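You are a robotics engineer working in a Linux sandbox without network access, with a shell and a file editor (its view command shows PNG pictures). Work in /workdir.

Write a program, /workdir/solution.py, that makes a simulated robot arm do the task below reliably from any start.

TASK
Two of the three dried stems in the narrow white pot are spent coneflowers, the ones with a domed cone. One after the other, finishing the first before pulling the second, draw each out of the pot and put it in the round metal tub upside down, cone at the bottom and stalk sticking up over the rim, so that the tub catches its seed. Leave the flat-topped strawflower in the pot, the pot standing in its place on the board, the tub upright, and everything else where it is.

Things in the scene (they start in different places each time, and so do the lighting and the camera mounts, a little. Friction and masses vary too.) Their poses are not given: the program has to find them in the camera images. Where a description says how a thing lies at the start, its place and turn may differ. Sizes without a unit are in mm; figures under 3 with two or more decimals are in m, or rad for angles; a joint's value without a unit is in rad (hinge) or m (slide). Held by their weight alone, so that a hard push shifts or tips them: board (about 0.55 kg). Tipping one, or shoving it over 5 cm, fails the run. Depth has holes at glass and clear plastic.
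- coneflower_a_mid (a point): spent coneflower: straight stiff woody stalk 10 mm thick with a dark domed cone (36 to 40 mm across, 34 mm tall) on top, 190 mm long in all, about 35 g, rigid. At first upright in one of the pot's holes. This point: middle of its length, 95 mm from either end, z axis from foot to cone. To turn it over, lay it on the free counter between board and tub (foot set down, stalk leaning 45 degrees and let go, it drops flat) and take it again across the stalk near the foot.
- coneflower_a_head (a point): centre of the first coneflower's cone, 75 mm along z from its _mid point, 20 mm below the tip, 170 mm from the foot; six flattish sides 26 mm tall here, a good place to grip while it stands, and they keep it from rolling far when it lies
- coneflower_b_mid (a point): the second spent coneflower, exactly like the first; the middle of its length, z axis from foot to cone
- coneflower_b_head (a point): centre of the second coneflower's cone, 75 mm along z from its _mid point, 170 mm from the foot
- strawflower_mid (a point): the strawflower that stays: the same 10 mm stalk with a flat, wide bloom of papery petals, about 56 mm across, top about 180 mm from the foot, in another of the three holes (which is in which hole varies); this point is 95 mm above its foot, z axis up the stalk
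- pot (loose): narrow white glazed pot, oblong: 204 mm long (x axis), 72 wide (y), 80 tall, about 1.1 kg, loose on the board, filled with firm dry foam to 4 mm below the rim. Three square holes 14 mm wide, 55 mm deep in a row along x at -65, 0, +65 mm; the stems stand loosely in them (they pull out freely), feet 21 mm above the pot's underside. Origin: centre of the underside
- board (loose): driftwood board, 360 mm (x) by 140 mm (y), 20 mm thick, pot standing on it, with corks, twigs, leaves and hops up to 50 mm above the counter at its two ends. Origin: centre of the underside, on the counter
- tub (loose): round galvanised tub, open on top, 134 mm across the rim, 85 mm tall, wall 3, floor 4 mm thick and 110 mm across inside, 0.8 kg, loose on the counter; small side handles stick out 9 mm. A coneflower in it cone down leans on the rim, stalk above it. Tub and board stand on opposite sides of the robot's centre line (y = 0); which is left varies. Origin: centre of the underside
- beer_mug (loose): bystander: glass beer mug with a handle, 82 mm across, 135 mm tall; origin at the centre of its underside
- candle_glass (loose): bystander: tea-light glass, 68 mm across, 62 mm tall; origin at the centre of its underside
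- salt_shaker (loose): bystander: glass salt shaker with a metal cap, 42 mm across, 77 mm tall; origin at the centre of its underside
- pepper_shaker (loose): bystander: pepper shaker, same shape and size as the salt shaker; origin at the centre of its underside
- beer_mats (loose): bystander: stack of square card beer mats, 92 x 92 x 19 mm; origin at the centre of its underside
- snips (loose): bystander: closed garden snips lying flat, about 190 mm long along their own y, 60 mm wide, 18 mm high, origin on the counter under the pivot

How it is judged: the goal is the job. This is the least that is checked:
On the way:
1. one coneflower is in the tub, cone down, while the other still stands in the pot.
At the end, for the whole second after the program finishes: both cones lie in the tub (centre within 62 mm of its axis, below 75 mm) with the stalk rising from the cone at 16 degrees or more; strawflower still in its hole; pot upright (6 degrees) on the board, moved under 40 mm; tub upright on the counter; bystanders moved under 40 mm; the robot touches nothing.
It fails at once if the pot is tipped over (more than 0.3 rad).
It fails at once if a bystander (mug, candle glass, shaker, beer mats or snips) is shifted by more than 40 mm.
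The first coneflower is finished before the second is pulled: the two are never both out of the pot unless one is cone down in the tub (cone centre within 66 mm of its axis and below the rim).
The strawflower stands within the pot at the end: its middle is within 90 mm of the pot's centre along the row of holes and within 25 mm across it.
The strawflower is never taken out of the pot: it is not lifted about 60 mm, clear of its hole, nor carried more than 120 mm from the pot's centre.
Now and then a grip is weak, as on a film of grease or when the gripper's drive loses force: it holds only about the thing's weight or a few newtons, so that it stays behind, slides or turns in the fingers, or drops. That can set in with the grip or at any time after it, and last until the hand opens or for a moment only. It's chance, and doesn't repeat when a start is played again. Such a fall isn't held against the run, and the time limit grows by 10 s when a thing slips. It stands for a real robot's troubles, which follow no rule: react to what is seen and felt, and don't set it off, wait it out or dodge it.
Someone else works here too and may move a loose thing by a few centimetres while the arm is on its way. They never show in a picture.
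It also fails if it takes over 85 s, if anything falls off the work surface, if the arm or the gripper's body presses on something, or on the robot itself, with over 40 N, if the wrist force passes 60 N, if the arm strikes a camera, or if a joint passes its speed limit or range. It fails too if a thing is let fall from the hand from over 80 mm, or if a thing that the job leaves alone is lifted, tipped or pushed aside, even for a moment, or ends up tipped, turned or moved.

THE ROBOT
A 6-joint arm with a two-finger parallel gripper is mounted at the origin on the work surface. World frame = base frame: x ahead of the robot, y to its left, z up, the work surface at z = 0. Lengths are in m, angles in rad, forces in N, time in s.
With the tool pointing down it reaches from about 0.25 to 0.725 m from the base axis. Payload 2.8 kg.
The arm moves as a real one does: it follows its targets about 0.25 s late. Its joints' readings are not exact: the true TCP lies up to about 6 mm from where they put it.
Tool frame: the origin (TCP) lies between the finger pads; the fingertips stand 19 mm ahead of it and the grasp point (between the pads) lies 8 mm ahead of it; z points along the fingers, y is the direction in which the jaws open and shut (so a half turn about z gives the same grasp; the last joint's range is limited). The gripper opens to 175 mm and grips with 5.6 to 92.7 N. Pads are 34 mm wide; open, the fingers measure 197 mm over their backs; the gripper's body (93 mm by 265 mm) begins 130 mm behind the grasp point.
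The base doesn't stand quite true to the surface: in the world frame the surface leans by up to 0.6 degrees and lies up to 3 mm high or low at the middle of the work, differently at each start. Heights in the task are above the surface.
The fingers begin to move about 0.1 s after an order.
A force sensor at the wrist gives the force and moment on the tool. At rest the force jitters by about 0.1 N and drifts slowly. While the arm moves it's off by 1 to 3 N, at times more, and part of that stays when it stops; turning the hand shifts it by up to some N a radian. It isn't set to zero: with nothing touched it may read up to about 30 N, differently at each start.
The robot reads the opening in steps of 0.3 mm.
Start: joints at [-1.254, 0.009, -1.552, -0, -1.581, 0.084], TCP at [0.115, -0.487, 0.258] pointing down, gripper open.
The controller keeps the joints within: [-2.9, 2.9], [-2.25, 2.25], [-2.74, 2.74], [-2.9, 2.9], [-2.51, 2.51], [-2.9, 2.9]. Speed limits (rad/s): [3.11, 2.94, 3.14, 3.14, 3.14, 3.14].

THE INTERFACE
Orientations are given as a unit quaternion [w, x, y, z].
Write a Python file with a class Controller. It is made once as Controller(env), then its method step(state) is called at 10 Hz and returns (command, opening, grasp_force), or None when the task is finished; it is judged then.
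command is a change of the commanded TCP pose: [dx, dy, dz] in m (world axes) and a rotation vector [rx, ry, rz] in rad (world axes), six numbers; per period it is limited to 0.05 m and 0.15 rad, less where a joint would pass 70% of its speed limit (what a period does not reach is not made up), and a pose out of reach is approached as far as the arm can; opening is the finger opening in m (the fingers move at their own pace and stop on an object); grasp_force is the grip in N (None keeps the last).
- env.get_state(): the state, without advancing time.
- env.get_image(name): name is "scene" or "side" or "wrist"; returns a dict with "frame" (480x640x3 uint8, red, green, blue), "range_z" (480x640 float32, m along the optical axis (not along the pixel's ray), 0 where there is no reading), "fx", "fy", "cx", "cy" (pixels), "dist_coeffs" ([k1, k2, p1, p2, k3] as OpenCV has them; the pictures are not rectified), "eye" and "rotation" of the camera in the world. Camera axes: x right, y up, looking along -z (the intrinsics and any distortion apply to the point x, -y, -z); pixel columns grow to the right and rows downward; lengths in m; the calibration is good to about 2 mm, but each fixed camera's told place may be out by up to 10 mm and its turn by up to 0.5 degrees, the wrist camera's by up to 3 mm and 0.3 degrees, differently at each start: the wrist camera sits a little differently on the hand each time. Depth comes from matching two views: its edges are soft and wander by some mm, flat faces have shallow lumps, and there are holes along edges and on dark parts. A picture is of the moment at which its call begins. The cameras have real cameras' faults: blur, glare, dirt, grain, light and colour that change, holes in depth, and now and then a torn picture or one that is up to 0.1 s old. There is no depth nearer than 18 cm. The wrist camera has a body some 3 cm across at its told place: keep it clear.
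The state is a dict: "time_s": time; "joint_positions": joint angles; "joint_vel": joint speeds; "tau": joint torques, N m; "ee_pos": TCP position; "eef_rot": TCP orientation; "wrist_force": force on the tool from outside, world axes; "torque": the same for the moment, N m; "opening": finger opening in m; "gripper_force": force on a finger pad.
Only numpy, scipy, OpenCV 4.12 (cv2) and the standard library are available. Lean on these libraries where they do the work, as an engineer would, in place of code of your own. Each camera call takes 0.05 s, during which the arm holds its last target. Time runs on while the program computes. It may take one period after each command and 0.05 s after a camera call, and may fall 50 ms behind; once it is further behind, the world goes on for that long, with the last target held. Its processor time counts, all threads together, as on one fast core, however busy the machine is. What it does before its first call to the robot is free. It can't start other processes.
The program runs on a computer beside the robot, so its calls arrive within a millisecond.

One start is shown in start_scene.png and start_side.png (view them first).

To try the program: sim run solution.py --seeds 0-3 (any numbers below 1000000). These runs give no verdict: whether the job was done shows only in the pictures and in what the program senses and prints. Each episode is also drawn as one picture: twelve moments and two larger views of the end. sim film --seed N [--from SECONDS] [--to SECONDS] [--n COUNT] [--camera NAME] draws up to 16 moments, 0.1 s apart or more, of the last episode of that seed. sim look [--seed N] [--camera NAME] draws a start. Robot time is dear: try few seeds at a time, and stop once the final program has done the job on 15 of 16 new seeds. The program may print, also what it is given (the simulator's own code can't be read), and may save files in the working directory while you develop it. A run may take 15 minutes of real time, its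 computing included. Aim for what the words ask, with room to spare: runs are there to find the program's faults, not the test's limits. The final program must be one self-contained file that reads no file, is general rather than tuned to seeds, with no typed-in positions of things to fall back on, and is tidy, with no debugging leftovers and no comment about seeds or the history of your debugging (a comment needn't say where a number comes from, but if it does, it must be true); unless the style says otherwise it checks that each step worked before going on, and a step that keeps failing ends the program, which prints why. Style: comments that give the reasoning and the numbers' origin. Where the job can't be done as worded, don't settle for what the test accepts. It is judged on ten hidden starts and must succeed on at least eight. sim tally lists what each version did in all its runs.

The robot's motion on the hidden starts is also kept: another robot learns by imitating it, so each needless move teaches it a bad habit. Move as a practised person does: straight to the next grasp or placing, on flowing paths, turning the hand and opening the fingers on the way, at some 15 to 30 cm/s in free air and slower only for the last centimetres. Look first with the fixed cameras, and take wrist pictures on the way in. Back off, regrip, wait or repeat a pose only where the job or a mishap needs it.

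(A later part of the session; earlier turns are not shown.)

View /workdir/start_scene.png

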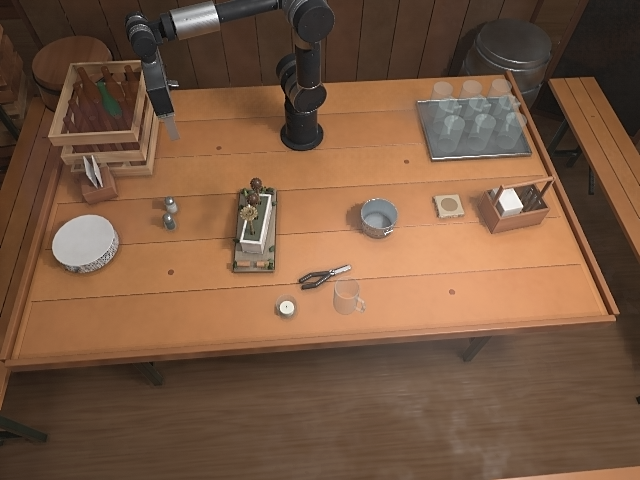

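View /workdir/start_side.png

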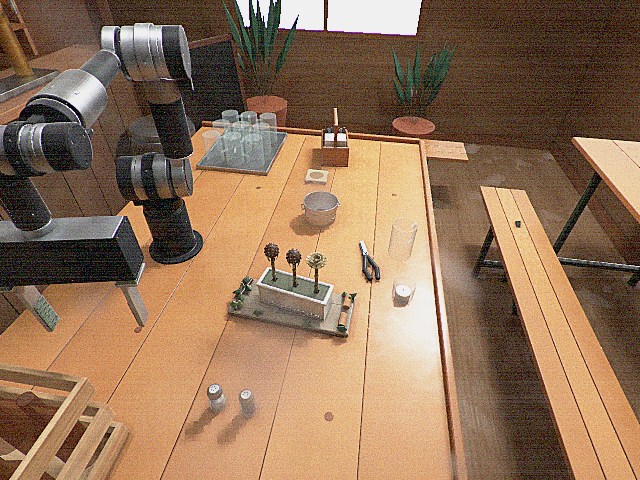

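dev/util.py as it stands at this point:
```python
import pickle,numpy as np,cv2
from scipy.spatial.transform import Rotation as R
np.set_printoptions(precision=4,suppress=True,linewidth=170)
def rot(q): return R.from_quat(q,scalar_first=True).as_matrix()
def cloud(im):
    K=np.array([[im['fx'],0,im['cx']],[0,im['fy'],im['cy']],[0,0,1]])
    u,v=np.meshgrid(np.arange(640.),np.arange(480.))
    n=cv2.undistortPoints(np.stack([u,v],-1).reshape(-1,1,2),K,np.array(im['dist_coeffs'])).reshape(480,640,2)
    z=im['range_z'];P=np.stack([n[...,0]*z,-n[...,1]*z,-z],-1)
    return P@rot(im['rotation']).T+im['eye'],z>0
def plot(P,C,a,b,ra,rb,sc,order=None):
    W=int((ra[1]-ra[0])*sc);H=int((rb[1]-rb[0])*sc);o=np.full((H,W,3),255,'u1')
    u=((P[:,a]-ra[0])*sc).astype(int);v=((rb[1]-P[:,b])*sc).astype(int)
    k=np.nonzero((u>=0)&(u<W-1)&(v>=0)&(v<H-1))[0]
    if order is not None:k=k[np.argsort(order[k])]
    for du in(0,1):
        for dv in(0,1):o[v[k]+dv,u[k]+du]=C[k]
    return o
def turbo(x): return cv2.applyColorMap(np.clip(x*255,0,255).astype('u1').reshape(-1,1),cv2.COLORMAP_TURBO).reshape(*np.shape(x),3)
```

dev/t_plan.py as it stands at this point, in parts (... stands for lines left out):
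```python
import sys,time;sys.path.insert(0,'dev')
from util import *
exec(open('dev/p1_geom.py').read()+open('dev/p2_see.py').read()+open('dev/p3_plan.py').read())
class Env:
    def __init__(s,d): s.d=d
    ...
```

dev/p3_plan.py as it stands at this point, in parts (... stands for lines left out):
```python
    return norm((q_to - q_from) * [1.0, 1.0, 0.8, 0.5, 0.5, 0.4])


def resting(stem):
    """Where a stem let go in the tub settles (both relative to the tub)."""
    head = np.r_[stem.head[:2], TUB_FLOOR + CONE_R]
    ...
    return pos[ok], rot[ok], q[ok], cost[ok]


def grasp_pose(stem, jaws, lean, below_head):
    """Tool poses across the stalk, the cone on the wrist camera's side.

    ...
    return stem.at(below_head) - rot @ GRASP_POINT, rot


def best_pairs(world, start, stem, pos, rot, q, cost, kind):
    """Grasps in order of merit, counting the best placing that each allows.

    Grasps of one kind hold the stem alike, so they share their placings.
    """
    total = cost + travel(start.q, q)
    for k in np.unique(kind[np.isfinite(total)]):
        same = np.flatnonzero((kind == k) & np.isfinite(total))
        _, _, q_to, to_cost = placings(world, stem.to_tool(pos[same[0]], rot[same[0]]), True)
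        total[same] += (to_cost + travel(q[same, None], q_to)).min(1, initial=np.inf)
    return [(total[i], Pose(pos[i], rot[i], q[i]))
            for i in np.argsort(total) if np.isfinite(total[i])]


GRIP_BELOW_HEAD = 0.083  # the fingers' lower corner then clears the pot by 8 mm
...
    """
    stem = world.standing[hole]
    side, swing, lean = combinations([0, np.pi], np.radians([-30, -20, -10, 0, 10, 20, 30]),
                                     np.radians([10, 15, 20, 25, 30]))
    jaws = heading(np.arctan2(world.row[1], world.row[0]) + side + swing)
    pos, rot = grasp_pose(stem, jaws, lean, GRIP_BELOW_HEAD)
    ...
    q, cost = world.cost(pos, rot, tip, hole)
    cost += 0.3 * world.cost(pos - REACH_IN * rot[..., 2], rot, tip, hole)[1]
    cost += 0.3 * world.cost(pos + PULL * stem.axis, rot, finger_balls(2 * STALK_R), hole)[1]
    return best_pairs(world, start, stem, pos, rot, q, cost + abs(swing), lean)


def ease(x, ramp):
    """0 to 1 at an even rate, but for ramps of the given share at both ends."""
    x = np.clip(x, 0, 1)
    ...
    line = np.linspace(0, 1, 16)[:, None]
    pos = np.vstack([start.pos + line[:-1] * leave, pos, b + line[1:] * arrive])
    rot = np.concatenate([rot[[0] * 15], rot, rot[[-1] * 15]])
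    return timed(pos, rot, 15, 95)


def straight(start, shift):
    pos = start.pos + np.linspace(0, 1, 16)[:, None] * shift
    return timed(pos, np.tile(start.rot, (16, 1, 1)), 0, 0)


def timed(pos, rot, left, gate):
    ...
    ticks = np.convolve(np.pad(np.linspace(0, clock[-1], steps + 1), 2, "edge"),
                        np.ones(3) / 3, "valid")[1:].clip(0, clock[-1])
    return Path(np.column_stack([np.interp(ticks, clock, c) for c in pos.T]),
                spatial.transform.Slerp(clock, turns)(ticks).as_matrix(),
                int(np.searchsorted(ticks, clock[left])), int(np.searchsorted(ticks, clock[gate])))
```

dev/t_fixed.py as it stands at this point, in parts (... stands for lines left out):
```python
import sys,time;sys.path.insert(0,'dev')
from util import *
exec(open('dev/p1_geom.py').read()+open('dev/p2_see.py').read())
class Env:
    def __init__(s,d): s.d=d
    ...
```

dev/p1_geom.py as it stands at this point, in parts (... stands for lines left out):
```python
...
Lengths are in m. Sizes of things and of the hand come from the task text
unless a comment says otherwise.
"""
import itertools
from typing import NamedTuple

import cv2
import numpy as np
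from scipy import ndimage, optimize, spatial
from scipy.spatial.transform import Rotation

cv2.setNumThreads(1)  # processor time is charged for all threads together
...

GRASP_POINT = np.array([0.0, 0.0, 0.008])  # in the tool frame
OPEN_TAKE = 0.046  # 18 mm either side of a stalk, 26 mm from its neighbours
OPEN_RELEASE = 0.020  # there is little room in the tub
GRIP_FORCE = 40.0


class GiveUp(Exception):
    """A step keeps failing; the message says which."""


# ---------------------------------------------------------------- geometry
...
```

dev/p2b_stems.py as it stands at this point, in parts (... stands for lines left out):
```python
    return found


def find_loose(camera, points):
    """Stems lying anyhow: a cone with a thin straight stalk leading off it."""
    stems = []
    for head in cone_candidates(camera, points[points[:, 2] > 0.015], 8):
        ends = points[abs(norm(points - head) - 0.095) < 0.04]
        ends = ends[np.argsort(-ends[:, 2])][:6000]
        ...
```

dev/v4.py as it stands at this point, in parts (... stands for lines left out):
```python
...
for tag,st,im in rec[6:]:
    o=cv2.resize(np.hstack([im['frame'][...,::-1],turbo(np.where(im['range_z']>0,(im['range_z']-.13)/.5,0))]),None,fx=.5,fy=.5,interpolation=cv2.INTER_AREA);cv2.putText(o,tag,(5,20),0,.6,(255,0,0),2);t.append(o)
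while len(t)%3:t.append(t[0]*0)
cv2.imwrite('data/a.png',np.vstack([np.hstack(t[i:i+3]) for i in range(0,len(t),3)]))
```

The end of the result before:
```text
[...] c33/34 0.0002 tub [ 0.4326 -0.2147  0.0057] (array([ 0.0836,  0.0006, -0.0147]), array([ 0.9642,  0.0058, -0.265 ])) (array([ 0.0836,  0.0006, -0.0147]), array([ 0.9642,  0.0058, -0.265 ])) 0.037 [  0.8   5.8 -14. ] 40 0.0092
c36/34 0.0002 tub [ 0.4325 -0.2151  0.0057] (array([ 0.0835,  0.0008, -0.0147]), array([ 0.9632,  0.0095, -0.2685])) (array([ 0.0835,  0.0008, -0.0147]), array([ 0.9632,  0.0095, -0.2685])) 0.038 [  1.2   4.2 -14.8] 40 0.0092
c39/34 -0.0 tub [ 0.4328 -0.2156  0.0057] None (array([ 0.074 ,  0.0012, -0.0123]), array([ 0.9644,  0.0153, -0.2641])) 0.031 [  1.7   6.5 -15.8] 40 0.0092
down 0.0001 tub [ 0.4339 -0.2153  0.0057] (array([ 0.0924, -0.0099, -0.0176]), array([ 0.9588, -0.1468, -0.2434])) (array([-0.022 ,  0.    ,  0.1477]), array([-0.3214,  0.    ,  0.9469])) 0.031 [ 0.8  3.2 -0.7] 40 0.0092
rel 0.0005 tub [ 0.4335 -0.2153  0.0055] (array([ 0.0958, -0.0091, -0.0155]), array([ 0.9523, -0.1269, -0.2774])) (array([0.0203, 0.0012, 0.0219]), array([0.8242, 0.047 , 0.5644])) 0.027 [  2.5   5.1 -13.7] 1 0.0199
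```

```bash
cd /workdir; python3 - <<'E'
s=open('dev/p3_plan.py').read()
a=s.index('def resting(stem)');b=s.index('def grasp_pose')
s=s[:a]+'''DESCENT = 0.09  # straight down into the tub, from just above the rim


def placings(world, hold, quick=False, hanging=False):
    """Tool poses that put the held stem in the tub: pos, rot, q and cost.

    The cone goes just above the floor, on the side nearest the hand, and the
    stalk towards the far rim. The first keeps to one side to leave room for
    the second. The steeper the stalk, the further it has to tip onto the rim,
    where it rests at about 37 degrees. A stem that has swung down in a weak
    grip is left hanging, as it would only swing back.
    """
    if world.done or hanging:
        aside, slopes = [-0.027, -0.02, -0.008, 0.008, 0.02, 0.027], [42, 48, 54, 60]
    else:
        aside, slopes = [-0.018, 0.018], [40, 45, 52]
    azimuth, aside, slope, roll = combinations(
        np.radians(np.arange(0, 360, 20 if quick else 10)), aside,
        np.radians([84] if hanging else slopes),
        [0.0] if quick or hanging else np.radians([-15, 0, 15]))
    out = heading(azimuth)
    side = np.cross(UP, out)
    # 31 mm from the axis leaves the cone some 7 mm from the wall. Tilted, its
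    # edge reaches 23 mm below its centre, which leaves a drop of 3 mm.
    head = (-np.sqrt(0.031 ** 2 - aside ** 2)[:, None] * out + aside[:, None] * side
            + (TUB_FLOOR + 0.026) * UP + world.tub)

    def rising(angle):
        return np.cos(angle)[:, None] * out + np.sin(angle)[:, None] * UP

    axis = -rising(slope)
    jaws = np.cos(roll)[:, None] * side + np.sin(roll)[:, None] * np.cross(axis, side)
    in_tool = triad(hold.axis, np.array([0.0, 1.0, 0.0])).T
    rot, other = triad(axis, jaws) @ in_tool, triad(axis, -jaws) @ in_tool
    rot = np.where((rot[:, 2, 2] < other[:, 2, 2])[:, None, None], rot, other)
    pos = head - rot @ hold.head
    load = stem_balls(hold)
    load[0, 3] -= 0.004  # the cone may brush the wall or the other cone
    tip = np.vstack([finger_balls(OPEN_RELEASE), load])
    q, cost = world.cost(pos, rot, tip, margin=0.001)
    cost += 2.0 * (slope - np.radians(40)) + abs(roll)
    # A stalk that comes down across the first one would be propped up by it.
    fall = np.stack([rising(np.radians(32) + (slope - np.radians(32)) * share)
                     for share in (0, 0.33, 0.67)])
    fall = head + fall * np.arange(0.03, 0.13, 0.01)[:, None, None, None]
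    for stem in world.done:
        cost += 1.2 * (stem.moved(world.tub).distance(fall).min((0, 1)) < STALK_R + 0.002)
    ok = np.flatnonzero(np.isfinite(cost))
    for height in ([] if quick else [0.4 * DESCENT, DESCENT]):
        cost[ok] += 0.3 * world.cost(pos[ok] + height * UP, rot[ok], tip)[1]
    return pos[ok], rot[ok], q[ok], cost[ok]


def ranked(pos, rot, q, cost):
    """(cost, Pose) of the usable poses, best first."""
    return [(cost[i], Pose(pos[i], rot[i], q[i]))
            for i in np.argsort(cost) if np.isfinite(cost[i])]


'''+s[b:]
s=s.replace('''def best_pairs(world, start, stem, pos, rot, q, cost, kind):
    """Grasps in order of merit, counting the best placing that each allows.
''','''def rank_grasps(world, start, stem, pos, rot, q, cost, kind):
    """Grasps in order of merit, counting the best placing that each allows.
''').replace('best_pairs','rank_grasps')
s=s.replace('''        _, _, q_to, to_cost = placings(world, stem.to_tool(pos[same[0]], rot[same[0]]), True)
''','''        hold = between_pads(stem.to_tool(pos[same[0]], rot[same[0]]))
        _, _, q_to, to_cost = placings(world, hold, quick=True)
''')
s=s.replace('''    return [(total[i], Pose(pos[i], rot[i], q[i]))
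            for i in np.argsort(total) if np.isfinite(total[i])]
''','''    return ranked(pos, rot, q, total)
''')
s=s.replace('''def rank_grasps(''','''def between_pads(stem):
    """A stem in the tool frame, once the closing pads have lined it up."""
    return Stem(stem.head * [1, 0, 1], unit(stem.axis * [1, 0, 1]))


def rank_grasps(''')
s=s.replace("np.radians([10, 15, 20, 25, 30])","np.radians([10, 15, 20, 25])")
s=s.replace('''def ease(x''','''class Surface:
    """Distance to the points of a close picture."""

    def __init__(self, points):
        self.tree = spatial.cKDTree(points)

    def distance(self, points):
        return self.tree.query(points, distance_upper_bound=0.03)[0].clip(max=0.03)


def loose_grasps(world, start, stem, surface):
    """Ways to take a fallen stem, from above and clear of what it lies on.

    The jaws may be a little askew: they line the stalk up as they close, and
    that bridges the gap in the last joint's range. The fingers stop up to
    4 mm short, since a lying stalk is no higher than their tips are long.
    """
    roll, lean, skew, below, short = combinations(
        np.radians(np.arange(-180, 180, 15)), np.radians([0, 15]), np.radians([0, -12, 12, -24, 24]),
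        [0.07, GRIP_BELOW_HEAD, 0.105, 0.13], [0.001, 0.004])
    level = unit(np.cross(UP, stem.axis) + [1e-6, 0, 0])
    jaws = np.cos(roll)[:, None] * level + np.sin(roll)[:, None] * np.cross(stem.axis, level)
    _, rot = grasp_pose(stem, jaws, lean, below)
    rot = rot @ about(2, skew)
    pos = stem.at(below) - rot @ GRASP_POINT - short[:, None] * rot[..., 2]
    down = rot[:, 2, 2] < -0.25
    pos, rot, lean, skew, below, short = (a[down] for a in (pos, rot, lean, skew, below, short))
    tip = finger_balls(OPEN_LOOSE)
    q, cost = world.cost(pos, rot, tip, clutter=surface)
    ok = np.isfinite(cost)
    for back in (0.3 * REACH_IN, REACH_IN):
        cost[ok] += 0.3 * world.cost(pos[ok] - back * rot[ok, :, 2], rot[ok], tip, clutter=surface)[1]
    cost += 2 * abs(skew) + 2 * abs(rot[:, 2, 1]) + 8 * abs(below - GRIP_BELOW_HEAD) + 100 * short
    return rank_grasps(world, start, stem, pos, rot, q, cost, lean + 100 * below)


def poses_above(world, start, spot, heights, ahead, tip):
    """Poses pointing down, with spot the distance ahead on the camera's side."""
    azimuth, height = combinations(np.radians(np.arange(0, 360, 20)), heights)
    out = heading(azimuth)
    pos, rot = spot * [1, 1, 0] - ahead * out + height[:, None] * UP, triad(out, np.cross(out, UP))
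    q, cost = world.cost(pos, rot, tip, margin=0.02)
    return ranked(pos, rot, q, cost + travel(start.q, q) + 5 * height)


def ease(x''')
s=s.replace('''    return timed(pos, rot, 15, 95)


def straight(start, shift):
    pos = start.pos + np.linspace(0, 1, 16)[:, None] * shift
    return timed(pos, np.tile(start.rot, (16, 1, 1)), 0, 0)
''','''    return timed(pos, rot, 15, 97)


def first_route(world, start, leave, options):
    """The first of (goal, arrive, tip, skip) that can be reached, and its path.

    Goals much like one that failed are passed over. If all fail, the hand may
    rise further before it sets off.
    """
    for extra in (0, 0.05, 0.12):
        failed = []
        for option in options:
            if len(failed) < 5 and all(travel(q, option[0].q) > 0.25 for q in failed):
                path = route(world, start, leave + extra * UP, *option)
                if path is not None:
                    return option, path
                failed.append(option[0].q)
    return None, None


def straight(start, pos, rot):
    share = np.linspace(0, 1, 16)
    turns = Slerp([0, 1], Rotation.from_matrix([start.rot, rot]))(share)
    return timed(start.pos + share[:, None] * (pos - start.pos), turns.as_matrix(), 0, 0)
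''').replace('spatial.transform.Slerp','Slerp')
open('dev/p3_plan.py','w').write(s)
s=open('dev/p1_geom.py').read()
s=s.replace('import Rotation','import Rotation, Slerp').replace('import itertools\n','import itertools\nfrom collections import Counter\n')
s=s.replace('OPEN_RELEASE = 0.020','OPEN_LOOSE = 0.036  # a fallen stem may lie close beside something\nOPEN_LOOK = 0.15  # fingers out of the wrist camera\'s way\nOPEN_RELEASE = 0.020')
s=s.replace('''class GiveUp(Exception):
    """A step keeps failing; the message says which."""
''','''class Mishap(Exception):
    """A step did not work; the next one is chosen afresh from what is known."""
''')
open('dev/p1_geom.py','w').write(s)
E
cat > dev/p4_ctl.py <<'E'

# -------------------------------------------------------------- the job

class Sight(NamedTuple):
    """A wrist picture, without the fingers, in the world and the tool frame."""
    points: np.ndarray
    shade: np.ndarray
    eye: np.ndarray
    tool_points: np.ndarray
    tool_eye: np.ndarray


class Fixes:
    """Median of the last three sightings, so one stale picture moves nothing."""

    def __init__(self, prior):
        self.seen = [prior, prior]
        self.time = -np.inf

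    def add(self, value, time):
        self.seen = self.seen[-2:] + [value]
        median = np.median(self.seen, 0)
        if norm(value[:3] - median[:3]) < 0.004:
            self.time = time
        return median

    def fresh(self, time):
        return time - self.time < 0.8


class Controller:
    TRIES = 4  # for each kind of mishap
    TOUCH = 10.0  # N; the force reading strays by some 3 N while the arm moves
    EMPTY = 0.005  # an opening below this means there is no stalk in the jaws

    def __init__(self, env):
        self.env = env
        self.fixed = [Camera(env, "side"), Camera(env, "scene")]
        self.wrist = Camera(env, "wrist", stride=2)
        self.finger_middles = []
        self.world = None
        self.hold = None  # the stem in the fingers, in the tool frame
        self.hanging = False  # it has swung down there
        self.source = None  # (hole, stem, grasp) while it is being drawn out
        self.lost_at = None  # where a stem was last known, if it is missing
        self.loose = None  # (stem, surface) of one found lying about
        self.released = 0  # stems that should be in the tub
        self.leave = np.zeros(3)  # the straight way out of the present pose
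        self.aim = np.zeros(6)  # shift and turn that correct the path's goal
        self.force = GRIP_FORCE
        self.job = self.run()

    def step(self, state):
        self.state = state
        return next(self.job, None)

    def run(self):
        self.pos, self.rot = self.state["ee_pos"].copy(), matrix(self.state["eef_rot"])
        self.opening = self.state["opening"]
        mishaps = Counter()
        while True:
            try:
                if self.world is None:
                    self.survey()
                elif self.hold is not None:
                    yield from self.deliver()
                elif self.lost_at is not None:
                    yield from self.search()
                elif self.loose is not None:
                    yield from self.take_loose()
                elif self.world.cones():
                    yield from self.take_standing()
                else:
                    yield from self.withdraw()
                    print("Both coneflowers are in the tub, cone down.")
                    return
            except Mishap as mishap:
                why = str(mishap)
                mishaps[why] += 1
                print(f"{self.now():.1f} s: {why}")
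                if mishaps[why] >= self.TRIES:
                    print(f"Giving up after {self.TRIES} tries: {why}")
                    return
                yield self.command()

    # ---- moving

    def now(self):
        return self.state["time_s"]

    def pose(self):
        return Pose(self.pos, self.rot, inverse_kinematics(self.pos, self.rot)[0])

    def command(self, pos=None, rot=None):
        """Move the commanded pose, within what one period allows."""
        move = np.zeros(6)
        if pos is not None:
            move = np.r_[pos - self.pos, Rotation.from_matrix(rot @ self.rot.T).as_rotvec()]
            move /= max(1, norm(move[:3]) / 0.048, norm(move[3:]) / 0.145)
            self.pos, self.rot = self.pos + move[:3], turn(move[3:]) @ self.rot
        return move, self.opening, self.force

    def wait(self, periods, until=lambda: False):
        for _ in range(periods):
            if until():
                return
            yield self.command()

    def settle(self, within):
        yield from self.wait(5, lambda: norm(self.state["ee_pos"] - self.pos) < within)

    def follow(self, path, watch=None, ready=None, opening=None, touch=None):
        """Run along a path, bending it towards self.aim as watch updates that.

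        The fingers go to opening once they are out of the last place. The way
        in begins only when ready() agrees. Along it a touch stops the hand;
        the distance that was left to go is returned.
        """
        touch = touch or self.TOUCH
        self.aim, offset = np.zeros(6), np.zeros(6)
        step, waited, baseline = 0, 0, None
        for tick in itertools.count():
            if step == len(path.pos):
                return 0.0
            if watch and (tick % 2 == 0 or waited) and tick:
                watch(step)
            if opening and step >= path.left + 3 * (path.left > 1):
                self.opening = opening
            share = 1.0 if step >= path.gate else ease((step - path.left) / (path.gate - path.left) * 1.4, 0.3)
            error = share * self.aim - offset
            offset = offset + error * min(0.6, 0.012 / max(norm(error[:3]), 1e-9))
            if ready and step == path.gate + 1 and not (ready() and norm(error[:3]) < 0.012):
                step, waited = step - 1, waited + 1
                if waited > 12:
                    raise Mishap("the goal was not seen on the way in")
            else:
                waited = 0
            if step <= path.gate + 1 or baseline is None:
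                baseline = self.state["wrist_force"]
            elif norm(self.state["wrist_force"] - baseline) > touch:
                back = unit(path.pos[path.gate] - path.pos[-1])
                yield self.command(self.state["ee_pos"] + 0.002 * back, self.rot)
                return norm(path.pos[-1] + offset[:3] - self.pos)
            yield self.command(path.pos[step] + offset[:3], turn(offset[3:]) @ path.rot[step])
            step += 1

    def plan(self, options):
        option, path = first_route(self.world, self.pose(), self.leave, options)
        if path is not None:
            self.leave = np.zeros(3)
        return option, path

    def check_goal(self, goal, tip, skip=None):
        """A goal that has moved far may no longer leave the arm room."""
        if norm(self.aim[:3]) > 0.015:
            pos, rot = goal.pos + self.aim[:3], turn(self.aim[3:]) @ goal.rot
            if self.world.cost(pos[None], rot[None], tip, skip, -0.003)[1][0] > 3.5:
                raise Mishap("the goal has moved to where it needs another approach")

    # ---- seeing

    def survey(self):
        """Lay out the world from the fixed cameras; the nearer one comes first."""
        clouds = [camera.look_levelled() for camera in self.fixed]
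        pots = [find_pot(points) for points, _ in clouds]
        pot = next((p for p in pots if p is not None), None)
        tub = next((t for t in (find_tub(points) for points, _ in clouds) if t is not None), None)
        if pot is None or tub is None:
            raise Mishap("the fixed cameras do not show both pot and tub")
        centre, row = pot
        offsets = HOLE_PITCH * np.outer([-1, 0, 1], row)
        votes = [strawflower_votes(*cloud, own[0] + offsets)
                 for cloud, own in zip(clouds, pots) if own is not None]
        self.votes = sum((v for v in votes if v is not None), np.zeros(3))
        if self.votes.max() < 0.5:
            raise Mishap("the strawflower cannot be told from the coneflowers")
        standing = {hole: Stem(centre + offset + HEAD_Z * UP, UP) for hole, offset in enumerate(offsets)}
        # From afar the thin rim reads too low, so the tub starts on z = 0.
        world = World(centre, row, standing, int(self.votes.argmax()), tub * [1, 1, 0])

        def modelled(points):
            hand = (abs((points - self.pos) @ self.rot)[:, :2] < [0.08, 0.17]).all(1)
            return (((world.pot_distance(points) < 0.045) | (points[:, 2] > POT_TOP))
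                    & (world.pot_distance(points * [1, 1, 0]) < 0.045) & (points[:, 2] > 0.055)
                    | (norm(points[:, :2] - tub[:2]) < 0.11)
                    | hand & (points[:, 2] > self.pos[2] - 0.06))

        world.clutter = Clutter(self.fixed, [points for points, _ in clouds], modelled)
        self.world = world

    def look(self):
        """A wrist picture. The fingers in it show how the camera is off sideways."""
        state = self.env.get_state()
        points, shade = self.wrist.look()
        pos, rot, opening = state["ee_pos"], matrix(state["eef_rot"]), state["opening"]
        local = (points - pos) @ rot
        if 0.03 < opening < 0.06 and abs(opening - self.opening) < 0.001:
            middle = finger_middle(local, opening)
            self.finger_middles += [] if middle is None else [middle]
        aside = np.median(self.finger_middles or [0.0])
        local[:, 1] -= aside
        self.wrist.eye = self.wrist.eye - aside * rot[:, 1]
        finger = ((abs(local[:, 0]) < 0.024) & (local[:, 2] < 0.027)
                  & (abs(abs(local[:, 1]) - opening / 2 - 0.0055) < 0.012))
        keep = ~finger & (norm(local) < 0.8)
        local = local[keep]
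        return Sight(local @ rot.T + pos, shade[keep], self.wrist.eye, local, (self.wrist.eye - pos) @ rot)

    def see_hold(self, sight):
        """The stem in the fingers as the picture shows it, or None."""
        stem = fit_stem(sight.tool_points, sight.tool_eye, self.hold)
        if stem is None or abs(stem.head[1]) > 0.008:
            near = norm(sight.tool_points) < STEM_LEN + 0.03
            points = sight.points[near]
            free = (self.world.distance(points) > 0.008) & (points[:, 2] > self.world.tub[2] + 0.008)
            stem = find_held(sight.tool_points[near][free], sight.tool_eye)
        return stem

    def see_tub(self, sight):
        """Note the stems in the tub, if the picture shows all that should be."""
        world = self.world
        tub = find_tub(sight.points, world.tub)
        if tub is not None and norm(tub - world.tub) < 0.07:
            world.tub = tub
        stems = find_in_tub(sight.points, sight.eye, world.tub)
        if len(stems) >= self.released:
            world.done = stems[:self.released]

    def confirm(self, sight, last_chance):
        """Check on the way out that the stem just let go has stayed in the tub."""
        self.see_tub(sight)
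        if len(self.world.done) < self.released and last_chance:
            self.lost_at = self.world.tub
            raise Mishap("the stem that was let go is not seen in the tub")

    # ---- steps

    def take_standing(self):
        world = self.world
        grasps = sorted(((cost, hole, pose) for hole in world.cones()
                         for cost, pose in pot_grasps(world, self.pose(), hole)), key=lambda g: g[0])
        tip = finger_balls(OPEN_TAKE)
        option, path = self.plan([(pose, REACH_IN * pose.rot[:, 2], tip, hole) for _, hole, pose in grasps])
        if path is None:
            raise Mishap("there is no clear way to a coneflower")
        goal, _, _, hole = option
        planned = world.standing[hole]
        fixes = Fixes(np.r_[planned.at(GRIP_BELOW_HEAD), planned.axis])

        def watch(step):
            if len(world.done) < self.released:
                if step > path.left:
                    self.confirm(self.look(), step > path.left + 12)
                return
            if not path.gate - 12 <= step < len(path.pos) - 2:
                return
            sight = self.look()
            found = find_standing(sight.points, sight.eye, world) or {}
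            if len(found) == 3:
                votes = strawflower_votes(sight.points, sight.shade, [found[h].head for h in range(3)])
                self.votes += 0 if votes is None else votes
                if self.votes.argmax() != world.straw:
                    world.straw = int(self.votes.argmax())
                    raise Mishap("from close by, another stem is the strawflower")
            if hole not in found:
                return
            seen = found[hole]
            fix = fixes.add(np.r_[seen.at(GRIP_BELOW_HEAD), seen.axis], self.now())
            axis = unit(fix[3:])
            if fixes.time == self.now():
                shift = np.mean([found[h].at(STEM_LEN - HOLE_DEPTH) - world.standing[h].at(STEM_LEN - HOLE_DEPTH)
                                 for h in found if h != world.straw], 0)
                world.pot = world.pot + shift
                world.standing = {h: found.get(h, s.moved(shift)) for h, s in world.standing.items()}
            self.aim = np.r_[fix[:3] - planned.at(GRIP_BELOW_HEAD), np.cross(planned.axis, axis)]
            self.check_goal(goal, tip, hole)

        try:
            short = yield from self.follow(path, watch, lambda: fixes.fresh(self.now()), OPEN_TAKE)
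            if short:
                raise Mishap("the hand touched something on its way to the stalk")
            stem = world.standing[hole]
            yield from self.grip(stem)
        except Mishap:
            self.back_away()
            raise
        del world.standing[hole]
        self.source = hole, stem, self.pose()
        self.leave = PULL * stem.axis

    def back_away(self):
        """Have the next move draw the fingers back if they are among things."""
        tip = place_balls(finger_balls(self.opening), self.pos[None], self.rot[None])
        close = min(self.world.distance(tip).min(), tip[..., 2].min() - 0.02) < 0.03
        self.leave = -0.06 * self.rot[:, 2] * close

    def grip(self, stem):
        """Close on a stalk and check that the fingers feel it firmly."""
        wide = self.opening
        yield from self.settle(0.006)  # the rest is covered before the pads meet
        for _ in range(2):
            self.opening = 0.0
            yield from self.wait(7, lambda: self.state["gripper_force"] > 0.6 * GRIP_FORCE)
            on_stalk = self.EMPTY < self.state["opening"] < 0.016
            if on_stalk and self.state["gripper_force"] > 0.5 * GRIP_FORCE:
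                self.hold = between_pads(stem.to_tool(self.pos, self.rot))
                self.hanging = False
                return
            yield from self.open_to(OPEN_RELEASE if on_stalk else wide)
            if not on_stalk:
                break
        yield from self.open_to(wide)
        raise Mishap("the fingers did not get a firm hold of the stalk")

    def open_to(self, opening):
        self.opening = opening
        yield from self.wait(8, lambda: self.state["opening"] > opening - 0.003)

    def deliver(self):
        """Carry the held stem to the tub, turning it over, and let it go."""
        world, planned, tub = self.world, self.hold, self.world.tub
        pos, rot, q, cost = placings(world, planned, hanging=self.hanging)
        tip = np.vstack([finger_balls(2 * STALK_R), stem_balls(planned)])
        option, path = self.plan([(pose, -DESCENT * UP, tip) for _, pose
                                  in ranked(pos, rot, q, cost + travel(self.pose().q, q))])
        if path is None:
            yield from self.set_down()
            raise Mishap("the stem cannot be put in the tub as it is held")
        goal = option[0]
        fixes = Fixes(tub)
        unseen = 0
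        arrived = None

        def watch(step):
            nonlocal unseen, arrived
            if self.state["opening"] < self.EMPTY:
                raise Mishap("the stem slipped")
            if step > path.gate + 4:
                return  # the tub's wall now hides the cone, and is too near for depth
            sight = self.look()
            if step <= path.gate + 1:
                stem = self.see_hold(sight)
                unseen = unseen + 1 if stem is None else 0
                if unseen > 1 or stem is not None and norm(stem.head - planned.head) > 0.01:
                    raise Mishap("the stem slipped")
                self.hold = stem or self.hold
            if step >= path.gate - 12:
                seen = find_tub(sight.points, world.tub)
                if step > path.gate:
                    arrived = arrived or self.now()
                if seen is None and arrived and not fixes.fresh(self.now()) and step == path.gate + 1:
                    seen = self.tub_from_afar()
                if seen is not None:
                    world.tub = fixes.add(seen, self.now())
            self.aim[:3] = world.tub - tub - goal.rot @ (self.hold.head - planned.head)
            self.check_goal(goal, finger_balls(OPEN_RELEASE))

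        def ready():
            # A tub hidden by the hand is taken to be where it was last seen.
            return fixes.fresh(self.now()) or (arrived and self.now() - arrived > 1.0)

        try:
            short = yield from self.follow(path, watch, ready)
            if short > 0.02:
                raise Mishap("the stem touched something on its way into the tub")
        except Mishap:
            yield from self.regain()
            raise
        yield from self.settle(0.004)
        yield from self.open_to(OPEN_RELEASE)
        self.hold = self.source = None
        self.released = len(world.done) + 1
        self.leave = 0.07 * unit(0.6 * UP - self.rot[:, 2])

    def tub_from_afar(self):
        for camera in self.fixed:
            tub = find_tub(camera.look_levelled()[0], self.world.tub * [1, 1, 0])
            if tub is not None and norm((tub - self.world.tub)[:2]) > 0.015:  # beyond their error
                return np.r_[tub[:2], self.world.tub[2]]
        return None

    def regain(self):
        """The carry has been cut short: find out how the stem is held now."""
        yield from self.wait(3)
        for _ in range(3):
            stem = None if self.state["opening"] < self.EMPTY else self.see_hold(self.look())
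            if stem is not None and norm(stem.head - self.hold.head) < 0.004:
                break
            self.hold = stem or self.hold
            yield self.command()
        self.leave = 0.02 * UP
        if self.state["opening"] < self.EMPTY:
            self.hold, self.lost_at = None, self.pos
            self.released = len(self.world.done) + 1
            return
        placed = self.hold.to_world(self.pos, self.rot)
        if self.source is not None:
            _, seat, grasp = self.source
            foot = placed.at(STEM_LEN) - seat.at(STEM_LEN)
            if norm(foot[:2]) < 0.015 and foot[2] < HOLE_DEPTH:
                yield from self.regrip(seat, grasp, (placed.head - seat.head) @ seat.axis)
                return
        self.hanging = placed.axis[2] < -0.93
        if stem is None:
            yield from self.set_down()

    def regrip(self, seat, grasp, risen):
        """The foot is still in its hole: stand the stem back and take it anew."""
        lifted = (self.pos - grasp.pos) @ seat.axis
        yield from self.follow(straight(self.pose(), grasp.pos + max(lifted - risen + 0.004, 0) * seat.axis,
                                        grasp.rot))
        yield from self.settle(0.004)
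        yield from self.open_to(OPEN_RELEASE + 0.006)
        self.hold = None
        self.world.standing[self.source[0]] = seat
        yield from self.follow(straight(self.pose(), grasp.pos, grasp.rot))
        self.leave = -REACH_IN * self.rot[:, 2]
        yield from self.grip(seat)
        del self.world.standing[self.source[0]]
        self.leave = PULL * seat.axis

    def set_down(self):
        """Lay an awkwardly held stem on the counter between board and tub.

        The hand comes straight down with a light grip, so the stem turns flat
        in the pads whichever end lands first.
        """
        world = self.world
        spot = (world.pot + world.tub) / 2
        tip = np.vstack([finger_balls(2 * STALK_R), stem_balls(self.hold)])
        options = poses_above(world, self.pose(), spot, [0.2], 0.0, tip)
        # Along the board the stem has most room, whichever way it falls.
        options.sort(key=lambda o: o[0] + 3 * abs(o[1].rot[:, 1] @ world.row))
        _, path = self.plan([(pose, np.zeros(3), tip) for _, pose in options])
        if path is None:
            raise Mishap("there is no clear way to set the stem down")
        yield from self.follow(path)
        self.force = 6.0
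        yield from self.follow(straight(self.pose(), spot + 0.035 * UP, self.rot))
        yield from self.settle(0.006)
        yield from self.open_to(OPEN_TAKE)
        self.force = GRIP_FORCE
        self.hold, self.lost_at, self.leave = None, spot, 0.08 * UP
        self.released = len(world.done) + 1

    def search(self):
        """Look down on where the stem was lost, then on the places around."""
        world = self.world
        between = (world.pot + world.tub) / 2
        spots = [self.lost_at, between + 0.12 * unit(between), world.pot, between - 0.12 * unit(between),
                 world.tub, world.pot + 0.15 * unit(world.pot - between)]
        tip = finger_balls(OPEN_LOOK)
        for spot in spots:
            options = poses_above(world, self.pose(), spot, [0.26, 0.31], 0.07, tip)
            _, path = self.plan([(pose, np.zeros(3), tip) for _, pose in options])
            if path is None:
                continue
            yield from self.follow(path, opening=OPEN_LOOK)
            yield from self.settle(0.003)
            for _ in range(2):
                if self.account_for_stem(self.look()):
                    self.lost_at = None
                    return
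                yield self.command()
        raise Mishap("the missing stem was not found")

    def account_for_stem(self, sight):
        """Whether the picture shows the missing stem: in the tub, pot or astray."""
        world = self.world
        before = len(world.done)
        self.see_tub(sight)
        if len(world.done) > before:
            self.source = None
            return True
        for stem in self.stray_stems(sight):
            if stem.axis[2] > 0.98 and world.pot_distance(stem.at(STEM_LEN)) < 0.005 and self.source:
                world.standing[self.source[0]] = stem
            else:
                rest = (stem.distance(sight.points) > 0.0035) & (norm(sight.points - stem.at(0.09)) < 0.2)
                rest &= norm(sight.points - stem.at(0.03)) > 0.017  # withered petals
                self.loose = stem, Surface(sight.points[rest])
            self.released, self.source = before, None
            return True
        return False

    def stray_stems(self, sight):
        """Stems in the picture other than those standing or done."""
        world = self.world
        points = sight.points[in_reach(sight.points) & (sight.points[:, 2] < 0.25)]
        heads = [stem.head for stem in world.standing.values()]
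        return [stem for stem in find_loose(self.wrist, points)
                if all(norm(stem.head - head) > 0.03 for head in heads)
                and not (norm((stem.head - world.tub)[:2]) < TUB_R_LOW and stem.axis[2] < -0.28)]

    def take_loose(self):
        (planned, surface), self.loose = self.loose, None
        self.lost_at, self.released = planned.at(0.08), len(self.world.done) + 1
        tip = finger_balls(OPEN_LOOSE)
        option, path = self.plan([(pose, REACH_IN * pose.rot[:, 2], tip) for _, pose
                                  in loose_grasps(self.world, self.pose(), planned, surface)])
        if path is None:
            raise Mishap("there is no clear way to the fallen stem")
        below = (planned.head - option[0].pos - option[0].rot @ GRASP_POINT) @ planned.axis
        fixes, stem = Fixes(np.r_[planned.at(below), planned.axis]), planned

        def watch(step):
            nonlocal stem
            if path.gate - 6 <= step <= path.gate + 5:
                sight = self.look()
                for seen in find_loose(self.wrist, sight.points[norm(sight.points - stem.at(0.06)) < 0.15], 2):
                    if norm(seen.head - stem.head) < 0.06 and seen.axis @ stem.axis > 0.9:
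                        fix = fixes.add(np.r_[seen.at(below), seen.axis], self.now())
                        stem = Stem(fix[:3] + below * unit(fix[3:]), unit(fix[3:]))
                        self.aim = np.r_[fix[:3] - planned.at(below), UP * np.cross(planned.axis, stem.axis)]

        try:
            short = yield from self.follow(path, watch, opening=OPEN_LOOSE, touch=7.0)
            if short > 0.01:
                raise Mishap("the hand touched something on its way to the fallen stem")
            yield from self.grip(stem)
        except Mishap:
            self.back_away()
            raise
        self.lost_at, self.released, self.leave = None, len(self.world.done), 0.06 * UP

    def withdraw(self):
        """Draw back from the tub and make sure that both stems are in it."""
        if self.leave.any():
            path = straight(self.pose(), self.pos + 1.6 * self.leave, self.rot)
            self.leave = np.zeros(3)
            yield from self.follow(path)
        for tries_left in range(3, -1, -1):
            if len(self.world.done) < self.released:
                self.confirm(self.look(), not tries_left)
                yield self.command()
E
python3 - <<'E'
s=open('/workdir/dev/p2b_stems.py').read()
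s=s.replace("def find_loose(camera, points):","def find_loose(camera, points, tries=10):").replace("> 0.015], 8)","> 0.015], tries)")
open('/workdir/dev/p2b_stems.py','w').write(s)
E
cat > dev/wrap.py <<'E'

# ---- development recorder
import pickle, os, time as _t
_Base=Controller
FAULT=%s
class _Env:
    def __init__(s,env,c): s.env,s.c=env,c
    def get_state(s): return s.env.get_state()
    def get_image(s,n):
        st=s.env.get_state();im=s.env.get_image(n);c=s.c
        if c.dir is None:
            c.dir='/workdir/data/r_%%.4f'%%im['eye'][0];os.makedirs(c.dir,exist_ok=True)
            for f in os.listdir(c.dir):os.remove(c.dir+'/'+f)
            print(c.dir)
        w=c.world
        pickle.dump((n,st,im,w and dict(pot=w.pot,row=w.row,tub=w.tub,straw=w.straw,standing={h:tuple(x) for h,x in w.standing.items()},done=[tuple(x) for x in w.done]),c.hold and tuple(c.hold)),open(c.dir+'/%%06.2f.pkl'%%st['time_s'],'wb'))
        return im
class Controller(_Base):
    def __init__(s,env):
        s.dir=None;s.log=[];s.nd=0;s.t0=None;super().__init__(_Env(env,s))
    def follow(s,path,watch=None,*a,**k):
        t=s.now();z=path.rot[-1][:,2]
        if watch and 'deliver' in watch.__qualname__: s.nd+=1;s.t0=len(s.log)
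        r=yield from super().follow(path,watch,*a,**k)
        print('  %%.1f-%%.1f'%%(t,s.now()),watch.__qualname__.split('.')[1] if watch else 'move','n',len(path.pos),'to',s.pos.round(3),'az %%.0f pitch %%.0f'%%(np.degrees(np.arctan2(z[1],z[0])),np.degrees(-np.arcsin(z[2]))),'aim',(s.aim[:3]*1000).round(),'short %%.3f'%%r)
        s.t0=None
        return r
    def step(s,st):
        r=super().step(st);s.log.append((st,s.pos.copy(),s.rot.copy()))
        if r is None:
            pickle.dump(s.log,open(s.dir+'/log','wb'));w=s.world
            print('  done',[(x.head.round(3),round(np.degrees(-np.arcsin(x.axis[2])))) for x in w.done],'votes',s.votes.round(1),'aside %%.4f'%%np.median(s.finger_middles))
        elif FAULT and s.t0 is not None:
            for nd,k0,k1,o in FAULT:
                if s.nd==nd and k0<=len(s.log)-s.t0<k1: r=(r[0],o,r[2])
        return r
E
cat > dev/build.sh <<'E'
cd /workdir; cat dev/p1_geom.py dev/p2_see.py dev/p2b_stems.py dev/p3_plan.py dev/p4_ctl.py > solution.py
python3 -c "
import sys
open('dev/run.py','w').write(open('solution.py').read()+open('dev/wrap.py').read()%(sys.argv[1],))" "${1:-None}"
E
bash dev/build.sh; sim run dev/run.py --seeds 1-2
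```

```text
seed 1: ran (25.12 s, 1.07 s of it while the program computed)
  peaks (forces smoothed over 0.04 s; joint_speed as a share of its limit): {'wrist_N': 3.76, 'joint_speed': 0.41}
  printed:
    /workdir/data/r_0.6702
      0.0-4.2 take_standing n 32 to [ 0.49  -0.182  0.131] az -80 pitch 15 aim [3. 8. 0.] short 0.000
      4.6-9.6 deliver n 41 to [0.441 0.16  0.103] az -60 pitch 23 aim [ 2. 11.  5.] short 0.000
      10.0-15.6 take_standing n 43 to [ 0.615 -0.161  0.131] az -60 pitch 20 aim [-0.  0. -0.] short 0.000
    18.0 s: the stem slipped
      18.2-22.1 deliver n 32 to [0.476 0.168 0.1  ] az -70 pitch 22 aim [ 1.  0. -0.] short 0.000
      22.5-23.7 move n 12 to [0.45  0.241 0.181] az -70 pitch 22 aim [0. 0. 0.] short 0.000
    Both coneflowers are in the tub, cone down.
      done [(array([-0.028,  0.011,  0.023]), 38), (array([0.012, 0.031, 0.023]), 39)] votes [-1.3  9.8 -0.1] aside -0.0021
seed 2: ran (25.16 s, 0.21 s of it while the program computed)
  peaks (forces smoothed over 0.04 s; joint_speed as a share of its limit): {'wrist_N': 3.77, 'joint_speed': 0.4}; upsets: ['tub was moved 19 mm at 10.0 s']
  printed:
    /workdir/data/r_0.6475
      0.0-4.5 take_standing n 37 to [0.535 0.151 0.129] az 77 pitch 10 aim [-8. -4. -0.] short 0.000
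    8.4 s: the stem slipped
      8.6-11.0 deliver n 19 to [ 0.449 -0.21   0.102] az 50 pitch 28 aim [  4. -16.   3.] short 0.000
      11.4-16.3 take_standing n 44 to [0.409 0.18  0.129] az 77 pitch 14 aim [-0. -1. -1.] short 0.000
      16.7-22.1 deliver n 44 to [ 0.482 -0.227  0.104] az 45 pitch 20 aim [-2. -1.  1.] short 0.000
      22.5-23.7 move n 12 to [ 0.425 -0.283  0.183] az 45 pitch 20 aim [0. 0. 0.] short 0.000
    Both coneflowers are in the tub, cone down.
      done [(array([ 0.014, -0.029,  0.023]), 63), (array([-0.02 , -0.008,  0.025]), 40)] votes [-8.5 10.9 -0.2] aside 0.0005
seed 1 drawn, picture: /workdir/pics/film_16_1.png
seed 2 drawn, picture: /workdir/pics/film_16_2.png
2 run
```

View /workdir/pics/film_16_2.png

```bash
cd /workdir; cat > dev/show.py <<'E'
import sys,glob;sys.path.insert(0,'dev')
from util import *
t=[]
for a in sys.argv[1:]:
  d,t0,t1=a.split(':')
  for f in sorted(glob.glob(f'data/r_{d}/*.pkl')):
    if float(t0)<=float(f.split('/')[-1][:-4])<=float(t1):
        n,st,im,w,h=pickle.load(open(f,'rb'))
        o=cv2.resize(np.hstack([im['frame'][...,::-1],turbo(np.where(im['range_z']>0,(im['range_z']-.13)/.5,0))]),None,fx=.5,fy=.5,interpolation=cv2.INTER_AREA);cv2.putText(o,'%.2f o%.1f f%.0f'%(st['time_s'],st['opening']*1e3,st['gripper_force']),(5,230),0,.6,(255,255,0),2);t.append(o)
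while len(t)%3:t.append(t[0]*0)
cv2.imwrite('data/a.png',np.vstack([np.hstack(t[i:i+3]) for i in range(0,len(t),3)]))
E
python3 dev/show.py 0.6702:17.2:18.6 0.6475:7.6:8.9 0.6475:11.5:13
```

View /workdir/data/a.png

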